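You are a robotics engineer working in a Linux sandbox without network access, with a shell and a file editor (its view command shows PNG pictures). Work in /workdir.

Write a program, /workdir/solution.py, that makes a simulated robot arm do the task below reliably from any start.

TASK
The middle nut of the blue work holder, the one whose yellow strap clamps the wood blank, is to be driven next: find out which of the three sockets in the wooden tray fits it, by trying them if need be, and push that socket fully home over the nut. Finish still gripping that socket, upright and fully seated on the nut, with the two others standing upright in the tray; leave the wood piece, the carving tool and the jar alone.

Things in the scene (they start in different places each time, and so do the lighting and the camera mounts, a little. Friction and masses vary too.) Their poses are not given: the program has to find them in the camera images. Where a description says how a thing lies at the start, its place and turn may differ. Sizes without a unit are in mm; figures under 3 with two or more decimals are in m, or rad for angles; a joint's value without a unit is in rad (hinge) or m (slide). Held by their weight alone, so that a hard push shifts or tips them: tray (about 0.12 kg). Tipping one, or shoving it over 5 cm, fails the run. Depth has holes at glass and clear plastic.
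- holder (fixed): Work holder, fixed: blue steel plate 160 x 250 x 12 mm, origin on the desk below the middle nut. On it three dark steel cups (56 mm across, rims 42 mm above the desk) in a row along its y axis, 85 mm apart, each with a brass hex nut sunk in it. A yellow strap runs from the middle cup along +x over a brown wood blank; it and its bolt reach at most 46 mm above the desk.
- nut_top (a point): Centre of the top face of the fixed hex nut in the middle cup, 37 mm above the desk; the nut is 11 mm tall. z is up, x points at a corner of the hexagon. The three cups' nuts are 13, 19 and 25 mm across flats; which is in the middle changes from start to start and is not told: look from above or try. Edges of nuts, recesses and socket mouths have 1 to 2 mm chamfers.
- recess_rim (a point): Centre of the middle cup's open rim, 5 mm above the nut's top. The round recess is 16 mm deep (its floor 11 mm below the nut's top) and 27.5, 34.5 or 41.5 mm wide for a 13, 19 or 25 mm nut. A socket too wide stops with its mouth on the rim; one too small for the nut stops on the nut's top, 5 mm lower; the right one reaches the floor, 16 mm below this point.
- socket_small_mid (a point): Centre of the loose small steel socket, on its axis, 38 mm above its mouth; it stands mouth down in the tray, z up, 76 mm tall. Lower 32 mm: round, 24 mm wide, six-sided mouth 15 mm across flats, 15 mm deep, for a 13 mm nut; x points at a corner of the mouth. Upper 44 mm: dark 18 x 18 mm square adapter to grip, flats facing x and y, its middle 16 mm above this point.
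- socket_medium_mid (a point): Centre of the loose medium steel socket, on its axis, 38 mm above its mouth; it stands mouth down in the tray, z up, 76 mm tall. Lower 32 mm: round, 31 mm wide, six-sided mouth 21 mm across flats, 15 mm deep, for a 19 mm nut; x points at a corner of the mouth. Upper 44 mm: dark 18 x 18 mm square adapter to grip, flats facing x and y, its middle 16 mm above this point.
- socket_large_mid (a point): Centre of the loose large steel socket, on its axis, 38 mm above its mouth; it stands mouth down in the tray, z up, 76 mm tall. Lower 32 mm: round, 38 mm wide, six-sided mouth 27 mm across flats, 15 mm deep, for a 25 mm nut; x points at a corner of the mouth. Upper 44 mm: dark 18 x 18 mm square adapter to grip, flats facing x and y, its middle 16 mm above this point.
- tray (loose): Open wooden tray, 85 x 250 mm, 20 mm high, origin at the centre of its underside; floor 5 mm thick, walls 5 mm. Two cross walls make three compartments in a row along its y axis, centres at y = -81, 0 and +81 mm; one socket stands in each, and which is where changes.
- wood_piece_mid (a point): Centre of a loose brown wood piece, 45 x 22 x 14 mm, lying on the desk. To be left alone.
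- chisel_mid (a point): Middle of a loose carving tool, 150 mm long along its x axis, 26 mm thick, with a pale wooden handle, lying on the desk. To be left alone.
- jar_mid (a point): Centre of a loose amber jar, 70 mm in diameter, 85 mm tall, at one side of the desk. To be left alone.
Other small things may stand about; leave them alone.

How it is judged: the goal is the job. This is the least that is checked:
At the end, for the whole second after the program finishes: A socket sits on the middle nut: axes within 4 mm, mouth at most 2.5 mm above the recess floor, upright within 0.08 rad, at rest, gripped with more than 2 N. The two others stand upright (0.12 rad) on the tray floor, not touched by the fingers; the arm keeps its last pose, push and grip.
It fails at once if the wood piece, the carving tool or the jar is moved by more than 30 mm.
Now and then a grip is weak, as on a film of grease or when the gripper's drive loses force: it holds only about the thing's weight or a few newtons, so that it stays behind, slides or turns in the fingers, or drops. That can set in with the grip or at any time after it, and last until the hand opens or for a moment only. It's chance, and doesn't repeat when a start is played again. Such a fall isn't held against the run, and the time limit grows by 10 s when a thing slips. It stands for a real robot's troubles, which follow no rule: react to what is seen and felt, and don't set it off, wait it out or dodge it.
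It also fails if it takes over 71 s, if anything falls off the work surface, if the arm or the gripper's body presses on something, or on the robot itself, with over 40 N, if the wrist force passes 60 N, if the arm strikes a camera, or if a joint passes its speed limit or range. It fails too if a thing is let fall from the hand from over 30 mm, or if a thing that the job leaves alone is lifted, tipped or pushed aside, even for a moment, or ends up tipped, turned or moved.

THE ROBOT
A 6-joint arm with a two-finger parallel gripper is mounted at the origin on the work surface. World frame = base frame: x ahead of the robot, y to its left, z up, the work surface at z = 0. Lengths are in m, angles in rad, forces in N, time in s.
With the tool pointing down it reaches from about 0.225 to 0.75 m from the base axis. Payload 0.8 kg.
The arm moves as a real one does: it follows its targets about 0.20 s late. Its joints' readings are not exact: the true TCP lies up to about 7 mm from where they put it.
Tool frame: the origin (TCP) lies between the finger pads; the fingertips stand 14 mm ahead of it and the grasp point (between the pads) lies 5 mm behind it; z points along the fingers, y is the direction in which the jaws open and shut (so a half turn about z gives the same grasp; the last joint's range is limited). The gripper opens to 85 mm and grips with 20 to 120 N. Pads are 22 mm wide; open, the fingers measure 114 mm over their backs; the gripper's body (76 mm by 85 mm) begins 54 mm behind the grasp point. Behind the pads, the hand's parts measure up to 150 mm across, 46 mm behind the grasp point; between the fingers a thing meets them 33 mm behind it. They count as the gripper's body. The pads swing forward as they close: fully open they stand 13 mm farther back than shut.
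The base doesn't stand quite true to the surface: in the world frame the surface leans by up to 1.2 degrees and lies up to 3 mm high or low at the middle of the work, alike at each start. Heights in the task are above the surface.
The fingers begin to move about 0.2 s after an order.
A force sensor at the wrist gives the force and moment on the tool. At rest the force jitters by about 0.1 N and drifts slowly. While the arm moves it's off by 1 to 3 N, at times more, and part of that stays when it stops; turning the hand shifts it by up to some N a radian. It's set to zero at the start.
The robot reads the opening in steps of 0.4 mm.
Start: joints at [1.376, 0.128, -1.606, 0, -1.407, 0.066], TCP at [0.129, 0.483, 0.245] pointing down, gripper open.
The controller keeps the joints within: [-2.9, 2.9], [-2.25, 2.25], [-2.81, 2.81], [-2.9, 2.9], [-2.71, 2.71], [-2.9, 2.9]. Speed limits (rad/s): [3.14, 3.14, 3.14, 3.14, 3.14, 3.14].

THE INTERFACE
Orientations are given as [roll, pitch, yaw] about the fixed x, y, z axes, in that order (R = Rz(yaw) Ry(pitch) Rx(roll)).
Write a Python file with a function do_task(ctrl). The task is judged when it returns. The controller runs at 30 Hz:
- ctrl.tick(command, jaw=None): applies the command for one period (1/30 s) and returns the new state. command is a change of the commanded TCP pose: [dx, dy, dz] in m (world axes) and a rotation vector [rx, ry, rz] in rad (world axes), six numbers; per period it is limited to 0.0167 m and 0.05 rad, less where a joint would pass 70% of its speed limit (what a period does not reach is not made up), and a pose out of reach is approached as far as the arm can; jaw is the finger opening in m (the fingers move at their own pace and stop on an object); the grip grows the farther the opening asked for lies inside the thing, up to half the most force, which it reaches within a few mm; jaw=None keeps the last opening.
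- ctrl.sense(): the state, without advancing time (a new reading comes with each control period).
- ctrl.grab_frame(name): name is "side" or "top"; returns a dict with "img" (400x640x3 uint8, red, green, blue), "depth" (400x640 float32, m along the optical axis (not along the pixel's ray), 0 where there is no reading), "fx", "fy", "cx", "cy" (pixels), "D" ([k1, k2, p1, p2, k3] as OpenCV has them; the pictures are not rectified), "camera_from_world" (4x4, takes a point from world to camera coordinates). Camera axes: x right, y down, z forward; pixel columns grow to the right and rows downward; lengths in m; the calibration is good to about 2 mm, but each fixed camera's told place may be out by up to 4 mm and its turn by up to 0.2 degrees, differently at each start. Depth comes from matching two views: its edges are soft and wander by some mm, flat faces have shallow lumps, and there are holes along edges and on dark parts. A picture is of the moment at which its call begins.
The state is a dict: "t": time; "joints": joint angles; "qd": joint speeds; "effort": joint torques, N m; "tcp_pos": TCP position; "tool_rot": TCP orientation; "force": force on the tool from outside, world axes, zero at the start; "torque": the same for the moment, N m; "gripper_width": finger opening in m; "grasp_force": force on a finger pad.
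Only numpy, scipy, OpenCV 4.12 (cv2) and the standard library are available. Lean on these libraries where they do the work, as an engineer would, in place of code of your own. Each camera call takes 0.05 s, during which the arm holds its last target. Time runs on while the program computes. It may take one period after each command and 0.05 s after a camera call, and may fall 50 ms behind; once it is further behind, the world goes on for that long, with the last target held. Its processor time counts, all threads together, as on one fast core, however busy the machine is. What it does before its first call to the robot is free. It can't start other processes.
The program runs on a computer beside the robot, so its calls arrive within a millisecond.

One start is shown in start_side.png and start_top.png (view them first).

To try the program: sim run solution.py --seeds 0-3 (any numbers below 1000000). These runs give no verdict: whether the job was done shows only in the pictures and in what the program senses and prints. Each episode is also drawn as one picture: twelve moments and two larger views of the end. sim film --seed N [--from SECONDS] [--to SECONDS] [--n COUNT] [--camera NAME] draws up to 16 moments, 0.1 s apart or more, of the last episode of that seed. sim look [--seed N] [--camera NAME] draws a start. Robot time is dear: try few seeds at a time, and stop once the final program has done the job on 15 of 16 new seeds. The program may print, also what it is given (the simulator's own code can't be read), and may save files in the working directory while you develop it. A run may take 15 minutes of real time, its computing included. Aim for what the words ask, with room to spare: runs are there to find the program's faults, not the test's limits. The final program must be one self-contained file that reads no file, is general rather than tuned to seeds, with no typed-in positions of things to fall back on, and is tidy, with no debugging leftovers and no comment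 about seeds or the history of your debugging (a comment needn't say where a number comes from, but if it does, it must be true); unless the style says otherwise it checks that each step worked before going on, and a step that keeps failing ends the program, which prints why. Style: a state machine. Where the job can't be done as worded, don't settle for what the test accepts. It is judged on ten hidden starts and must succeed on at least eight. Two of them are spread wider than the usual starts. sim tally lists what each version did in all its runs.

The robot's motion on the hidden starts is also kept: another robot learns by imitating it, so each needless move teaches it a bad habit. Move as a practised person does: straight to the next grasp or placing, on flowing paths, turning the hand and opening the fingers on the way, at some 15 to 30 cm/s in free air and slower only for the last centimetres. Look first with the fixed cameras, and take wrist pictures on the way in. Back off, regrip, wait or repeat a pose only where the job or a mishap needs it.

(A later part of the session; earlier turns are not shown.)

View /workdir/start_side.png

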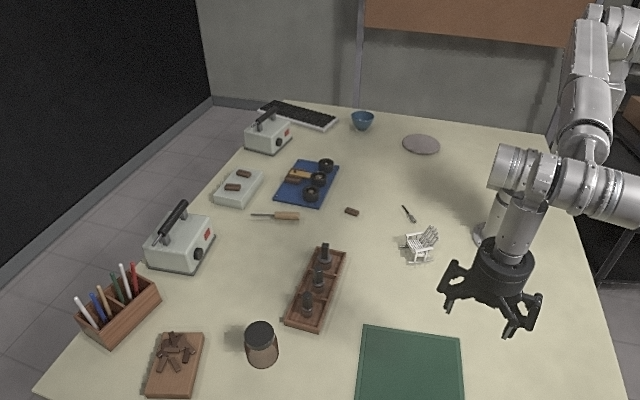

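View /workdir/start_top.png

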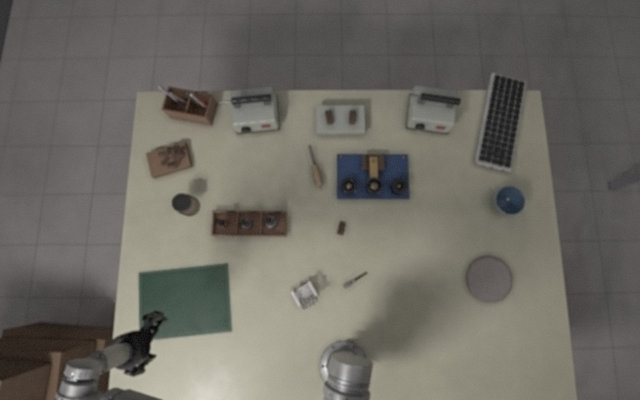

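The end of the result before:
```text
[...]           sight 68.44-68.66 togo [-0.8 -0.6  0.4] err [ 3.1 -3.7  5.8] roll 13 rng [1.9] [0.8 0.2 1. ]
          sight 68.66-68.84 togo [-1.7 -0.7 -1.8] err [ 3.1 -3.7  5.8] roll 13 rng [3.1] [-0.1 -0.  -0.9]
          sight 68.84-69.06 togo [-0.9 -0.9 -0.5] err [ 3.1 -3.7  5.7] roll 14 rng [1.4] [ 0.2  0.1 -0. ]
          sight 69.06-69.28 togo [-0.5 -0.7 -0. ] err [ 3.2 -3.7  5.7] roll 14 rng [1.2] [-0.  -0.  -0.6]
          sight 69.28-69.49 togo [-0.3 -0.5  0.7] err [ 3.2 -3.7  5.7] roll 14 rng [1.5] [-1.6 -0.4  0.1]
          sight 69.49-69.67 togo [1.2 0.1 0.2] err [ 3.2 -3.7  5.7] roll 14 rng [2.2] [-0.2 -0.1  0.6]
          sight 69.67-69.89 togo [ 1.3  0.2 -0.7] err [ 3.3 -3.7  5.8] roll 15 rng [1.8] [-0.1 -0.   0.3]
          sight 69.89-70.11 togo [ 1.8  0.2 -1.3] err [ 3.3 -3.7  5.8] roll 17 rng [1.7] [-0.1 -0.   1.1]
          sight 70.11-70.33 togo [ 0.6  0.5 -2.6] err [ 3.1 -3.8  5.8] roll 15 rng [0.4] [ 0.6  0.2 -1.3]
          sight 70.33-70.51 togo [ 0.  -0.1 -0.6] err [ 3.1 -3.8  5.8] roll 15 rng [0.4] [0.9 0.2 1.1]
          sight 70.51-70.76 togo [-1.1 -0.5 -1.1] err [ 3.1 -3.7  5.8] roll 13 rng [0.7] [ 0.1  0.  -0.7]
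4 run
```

```bash
cd /workdir; grep -E "^seed|takes|peaks" /tmp/out.txt; for s in 1 2 3; do grep -A26 "^seed $s: s" /tmp/out.txt | tail -21; done; ls data | grep -v ^f; sim film --seed 0 --from 6 --to 9 --n 12 --camera side
```

```text
seed 0: stopped at 81.00 s: out of time (81.0 s, 1.15 s of it while the program computed)
  peaks (forces smoothed over 0.04 s; joint_speed as a share of its limit): {'wrist_N': 5.85, 'joint_speed': 0.31}
             the middle nut takes the large socket
seed 1: stopped at 71.00 s: out of time (71.0 s, 0.76 s of it while the program computed)
  peaks (forces smoothed over 0.04 s; joint_speed as a share of its limit): {'wrist_N': 4.11, 'joint_speed': 0.29}
             the middle nut takes the small socket
seed 2: stopped at 71.00 s: out of time (71.0 s, 0.86 s of it while the program computed)
  peaks (forces smoothed over 0.04 s; joint_speed as a share of its limit): {'wrist_N': 3.78, 'joint_speed': 0.24}
             the middle nut takes the medium socket
seed 3: stopped at 71.00 s: out of time (71.0 s, 0.72 s of it while the program computed)
  peaks (forces smoothed over 0.04 s; joint_speed as a share of its limit): {'wrist_N': 5.54, 'joint_speed': 0.23}
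             the middle nut takes the small socket
seed 0 drawn, picture: /workdir/pics/film_30_0.png
seed 1 drawn, picture: /workdir/pics/film_30_1.png
seed 2 drawn, picture: /workdir/pics/film_30_2.png
seed 3 drawn, picture: /workdir/pics/film_30_3.png
          sight 2.99-3.34 togo [ 104.6 -136.5 -115. ] err [ 4.2 -3.1  0.8] roll 12 rng [2.4] None
          sight 3.34-3.56 togo [ 49.9 -66.6 -99.1] err [ 4.2 -3.9  0.6] roll 11 rng [4.4] None
          sight 3.56-3.74 togo [ 20.2 -26.7 -88.7] err [ 3.9 -3.4  1.2] roll 9 rng [1.5] None
          sight 3.74-3.89 togo [  6.   -7.1 -82.8] err [ 3.9 -3.3  1.3] roll 9 rng [2.2] None
          sight 3.89-4.08 togo [  1.6  -2.1 -76.8] err [ 3.8 -3.4  1.4] roll 9 rng [2.7] None
          sight 4.08-4.22 togo [  0.1  -1.2 -66.2] err [ 3.9 -3.5  1.3] roll 9 rng [3.3] None
          sight 4.22-4.38 togo [ -0.   -0.8 -54. ] err [ 3.9 -3.7  1.2] roll 9 rng [4.] None
          sight 4.38-4.56 togo [ -0.1  -0.3 -42.3] err [ 4.1 -3.7  1.1] roll 9 rng [3.5] None
      5.0 s  grip
      5.5 s  carry
          sight 6.22-6.47 togo [  81.8 -169.1  -10.9] err [ 4.  -4.2  1.1] roll 9 rng [3.6] [-0.9 -0.2  2.3]
          sight 6.47-6.72 togo [  59.7 -120.3  -16.7] err [ 4.2 -5.4  0.7] roll 8 rng [6.2] [ 0.9  0.2 -0.8]
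          sight 6.72-6.94 togo [ 34.5 -70.2 -15.7] err [ 3.7 -5.2  1.4] roll 10 rng [3.4] [0. 0. 0.]
          sight 6.94-7.16 togo [ 13.9 -29.2 -15.2] err [ 3.4 -5.   1.9] roll 8 rng [3.] [ 0.5  0.1 -0.4]
          sight 7.16-7.38 togo [  2.4  -5.8 -14.3] err [ 3.  -5.1  2.2] roll 6 rng [3.4] [0.  0.  0.3]
          sight 7.38-7.59 togo [  0.9  -1.6 -10.2] err [ 2.9 -4.8  2.4] roll 6 rng [1.8] [-0.6 -0.2  0.1]
          sight 7.59-7.81 togo [ 0.5 -0.9 -4.3] err [ 3.  -4.5  2.5] roll 7 rng [1.2] [-0.6 -0.1 -0.9]
          sight 7.81-8.09 togo [ 1.  -0.7 -0.7] err [ 3.  -4.4  2.7] roll 6 rng [1.8] [-0.1 -0.   1.3]
          sight 8.09-8.38 togo [ 1.3 -0.7 -0.9] err [ 2.9 -4.4  2.6] roll 6 rng [2.7] [ 0.3  0.1 -0.8]
          sight 8.38-8.59 togo [-0.3 -0.5 -0.8] err [ 2.9 -4.3  2.7] roll 6 rng [2.] [0.4 0.1 0.6]
          sight 8.59-8.88 togo [-0.5 -0.7 -0.6] err [ 3.1 -4.2  2.7] roll 11 rng [2.6] [-0.  -0.  -0.8]
          sight 4.16-4.47 togo [ 107.5 -137.6 -104.8] err [ 6.3 -6.  -0.9] roll 4 rng [7.] None
          sight 4.47-4.66 togo [ 54.5 -70.4 -93.5] err [ 6.7 -6.5 -0.4] roll 6 rng [7.8] None
          sight 4.66-4.84 togo [ 26.7 -35.1 -87.9] err [ 7.2 -6.3 -0.3] roll 11 rng [7.6] None
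          sight 4.84-5.03 togo [  8.7 -11.7 -83.3] err [ 7.  -7.  -0.1] roll 6 rng [9.5] None
          sight 5.03-5.28 togo [  1.9  -1.7 -78.9] err [ 7.5 -7.5  0.3] roll 9 rng [9.6] None
          sight 5.28-5.53 togo [ -0.9   0.3 -65.4] err [ 7.8 -7.   0.3] roll 11 rng [6.4] None
      6.0 s  grip
      6.5 s  carry
          sight 7.92-8.24 togo [-93.7 177.  -45.6] err [ 8.7 -6.3  1.3] roll 18 rng [6.7] [-0.4 -0.1  0.9]
          sight 8.24-8.49 togo [-57.8 107.6 -47.8] err [ 9.1 -5.9  0.2] roll 19 rng [6.9] [0.1 0.  0. ]
          sight 8.49-8.74 togo [-30.7  54.6 -46.9] err [ 9.3 -5.1 -0.1] roll 16 rng [4.9] [ 0.1  0.  -0.9]
          sight 8.74-9.03 togo [ -8.6  12.1 -44.5] err [ 9.3 -4.6 -0.4] roll 15 rng [4.7] [-0.4 -0.1  1.1]
          sight 9.03-9.28 togo [ -1.2  -0.4 -37.7] err [ 9.1 -4.2 -0.5] roll 13 rng [3.5] [-0.2 -0.  -0.1]
          sight 9.28-9.53 togo [  0.4  -0.7 -22.1] err [ 9.1 -4.  -0.3] roll 13 rng [3.6] [ 0.4  0.1 -0.5]
          sight 9.53-9.78 togo [ 0.1 -1.  -6.4] err [ 9.5 -4.  -0.5] roll 14 rng [6.2] [-0.1 -0.  -3.5]
          sight 9.78-9.99 togo [-0.5 -1.   2.9] err [10.  -3.8 -0.6] roll 20 rng [5.2] [0.1 0.  1.7]
          sight 9.99-10.24 togo [-1.1 -1.   1.7] err [10.4 -3.8 -0.5] roll 23 rng [5.3] [-0.7 -0.2 -0.4]
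          sight 10.24-10.49 togo [-0.3 -0.3  0.6] err [10.4 -3.8 -0.5] roll 24 rng [5.1] [ 0.2  0.1 -2. ]
          sight 10.49-10.71 togo [-0.6 -0.4  1.3] err [10.4 -3.8 -0.5] roll 24 rng [5.6] [-0.3 -0.1 -0.2]
          sight 10.71-10.96 togo [-0.  -0.2  1.7] err [10.  -3.8 -0.6] roll 20 rng [5.] [0.5 0.1 0.1]
          sight 10.96-11.18 togo [ 0.3 -0.2  0.9] err [10.  -3.8 -0.6] roll 20 rng [4.7] [ 0.3  0.1 -1.4]
          sight 2.79-3.14 togo [ 129.7 -114.6 -117.1] err [3.6 0.8 3.4] roll 10 rng [-2.1] None
          sight 3.14-3.36 togo [  63.3  -59.3 -102.8] err [3.7 0.4 3.7] roll 8 rng [-1.2] None
          sight 3.36-3.58 togo [ 26.1 -25.7 -92.2] err [ 3.9 -0.1  4. ] roll 9 rng [-0.5] None
          sight 3.58-3.76 togo [  5.5  -5.3 -83.5] err [ 3.9 -0.2  4.4] roll 11 rng [-1.8] None
          sight 3.76-3.91 togo [  0.1  -1.  -73.6] err [ 3.9 -0.1  4.4] roll 11 rng [-1.7] None
          sight 3.91-4.06 togo [ -0.2  -0.6 -61.9] err [ 3.9 -0.1  4.4] roll 11 rng [-1.6] None
          sight 4.06-4.28 togo [ -0.1  -0.5 -50.1] err [ 4.1 -0.5  4.6] roll 11 rng [-0.2] None
      4.7 s  grip
      5.2 s  carry
          sight 6.47-6.72 togo [  19.1 -190.5  -48.7] err [ 3.7 -1.1  4.9] roll 11 rng [-0.7] [-0.1 -0.   1.5]
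          sight 6.72-6.97 togo [  13.7 -127.8  -50.9] err [ 3.6 -1.8  5.2] roll 14 rng [0.5] [-0.8 -0.2  0.1]
          sight 6.97-7.22 togo [  8.7 -70.5 -51.2] err [ 3.3 -2.5  5.7] roll 14 rng [1.] [ 0.3  0.1 -1. ]
          sight 7.22-7.47 togo [  3.1 -19.7 -49.4] err [ 3.1 -3.   5.9] roll 15 rng [1.8] [0.1 0.  0.1]
          sight 7.47-7.79 togo [  0.9  -1.2 -44.2] err [ 3.  -3.   6.1] roll 17 rng [0.2] [-0.7 -0.2  0.3]
          sight 7.79-8.04 togo [  0.5  -0.1 -26.5] err [ 3.1 -3.5  6.1] roll 15 rng [2.3] [ 0.5  0.1 -0.9]
          sight 8.04-8.32 togo [ 0.2  0.2 -8.6] err [ 3.3 -3.9  6.1] roll 16 rng [3.1] [0.4 0.1 0.6]
          sight 8.32-8.57 togo [-1.   0.6 -1. ] err [ 3.2 -4.1  5.9] roll 14 rng [2.7] [ 0.5  0.1 -0. ]
          sight 8.57-8.82 togo [-1.   0.5 -0.3] err [ 3.  -3.8  5.8] roll 13 rng [-1.] [0.1 0.  0. ]
          sight 8.82-9.11 togo [-0.5 -0.4 -0.1] err [ 3.1 -3.6  5.8] roll 14 rng [-0.] [0.1 0.  0. ]
          sight 9.11-9.32 togo [-0.3 -0.8 -0.3] err [ 3.  -3.5  5.8] roll 13 rng [0.1] [-0.3 -0.1 -0.6]
          sight 9.32-9.51 togo [ 0.1 -0.8  0.2] err [ 3.  -3.5  5.8] roll 13 rng [0.5] [ 0.   0.  -0.2]
r1.pkl
r2.pkl
picture: /workdir/pics/part_0_0.png
```

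View /workdir/pics/part_0_0.png

View /workdir/pics/film_30_0.png

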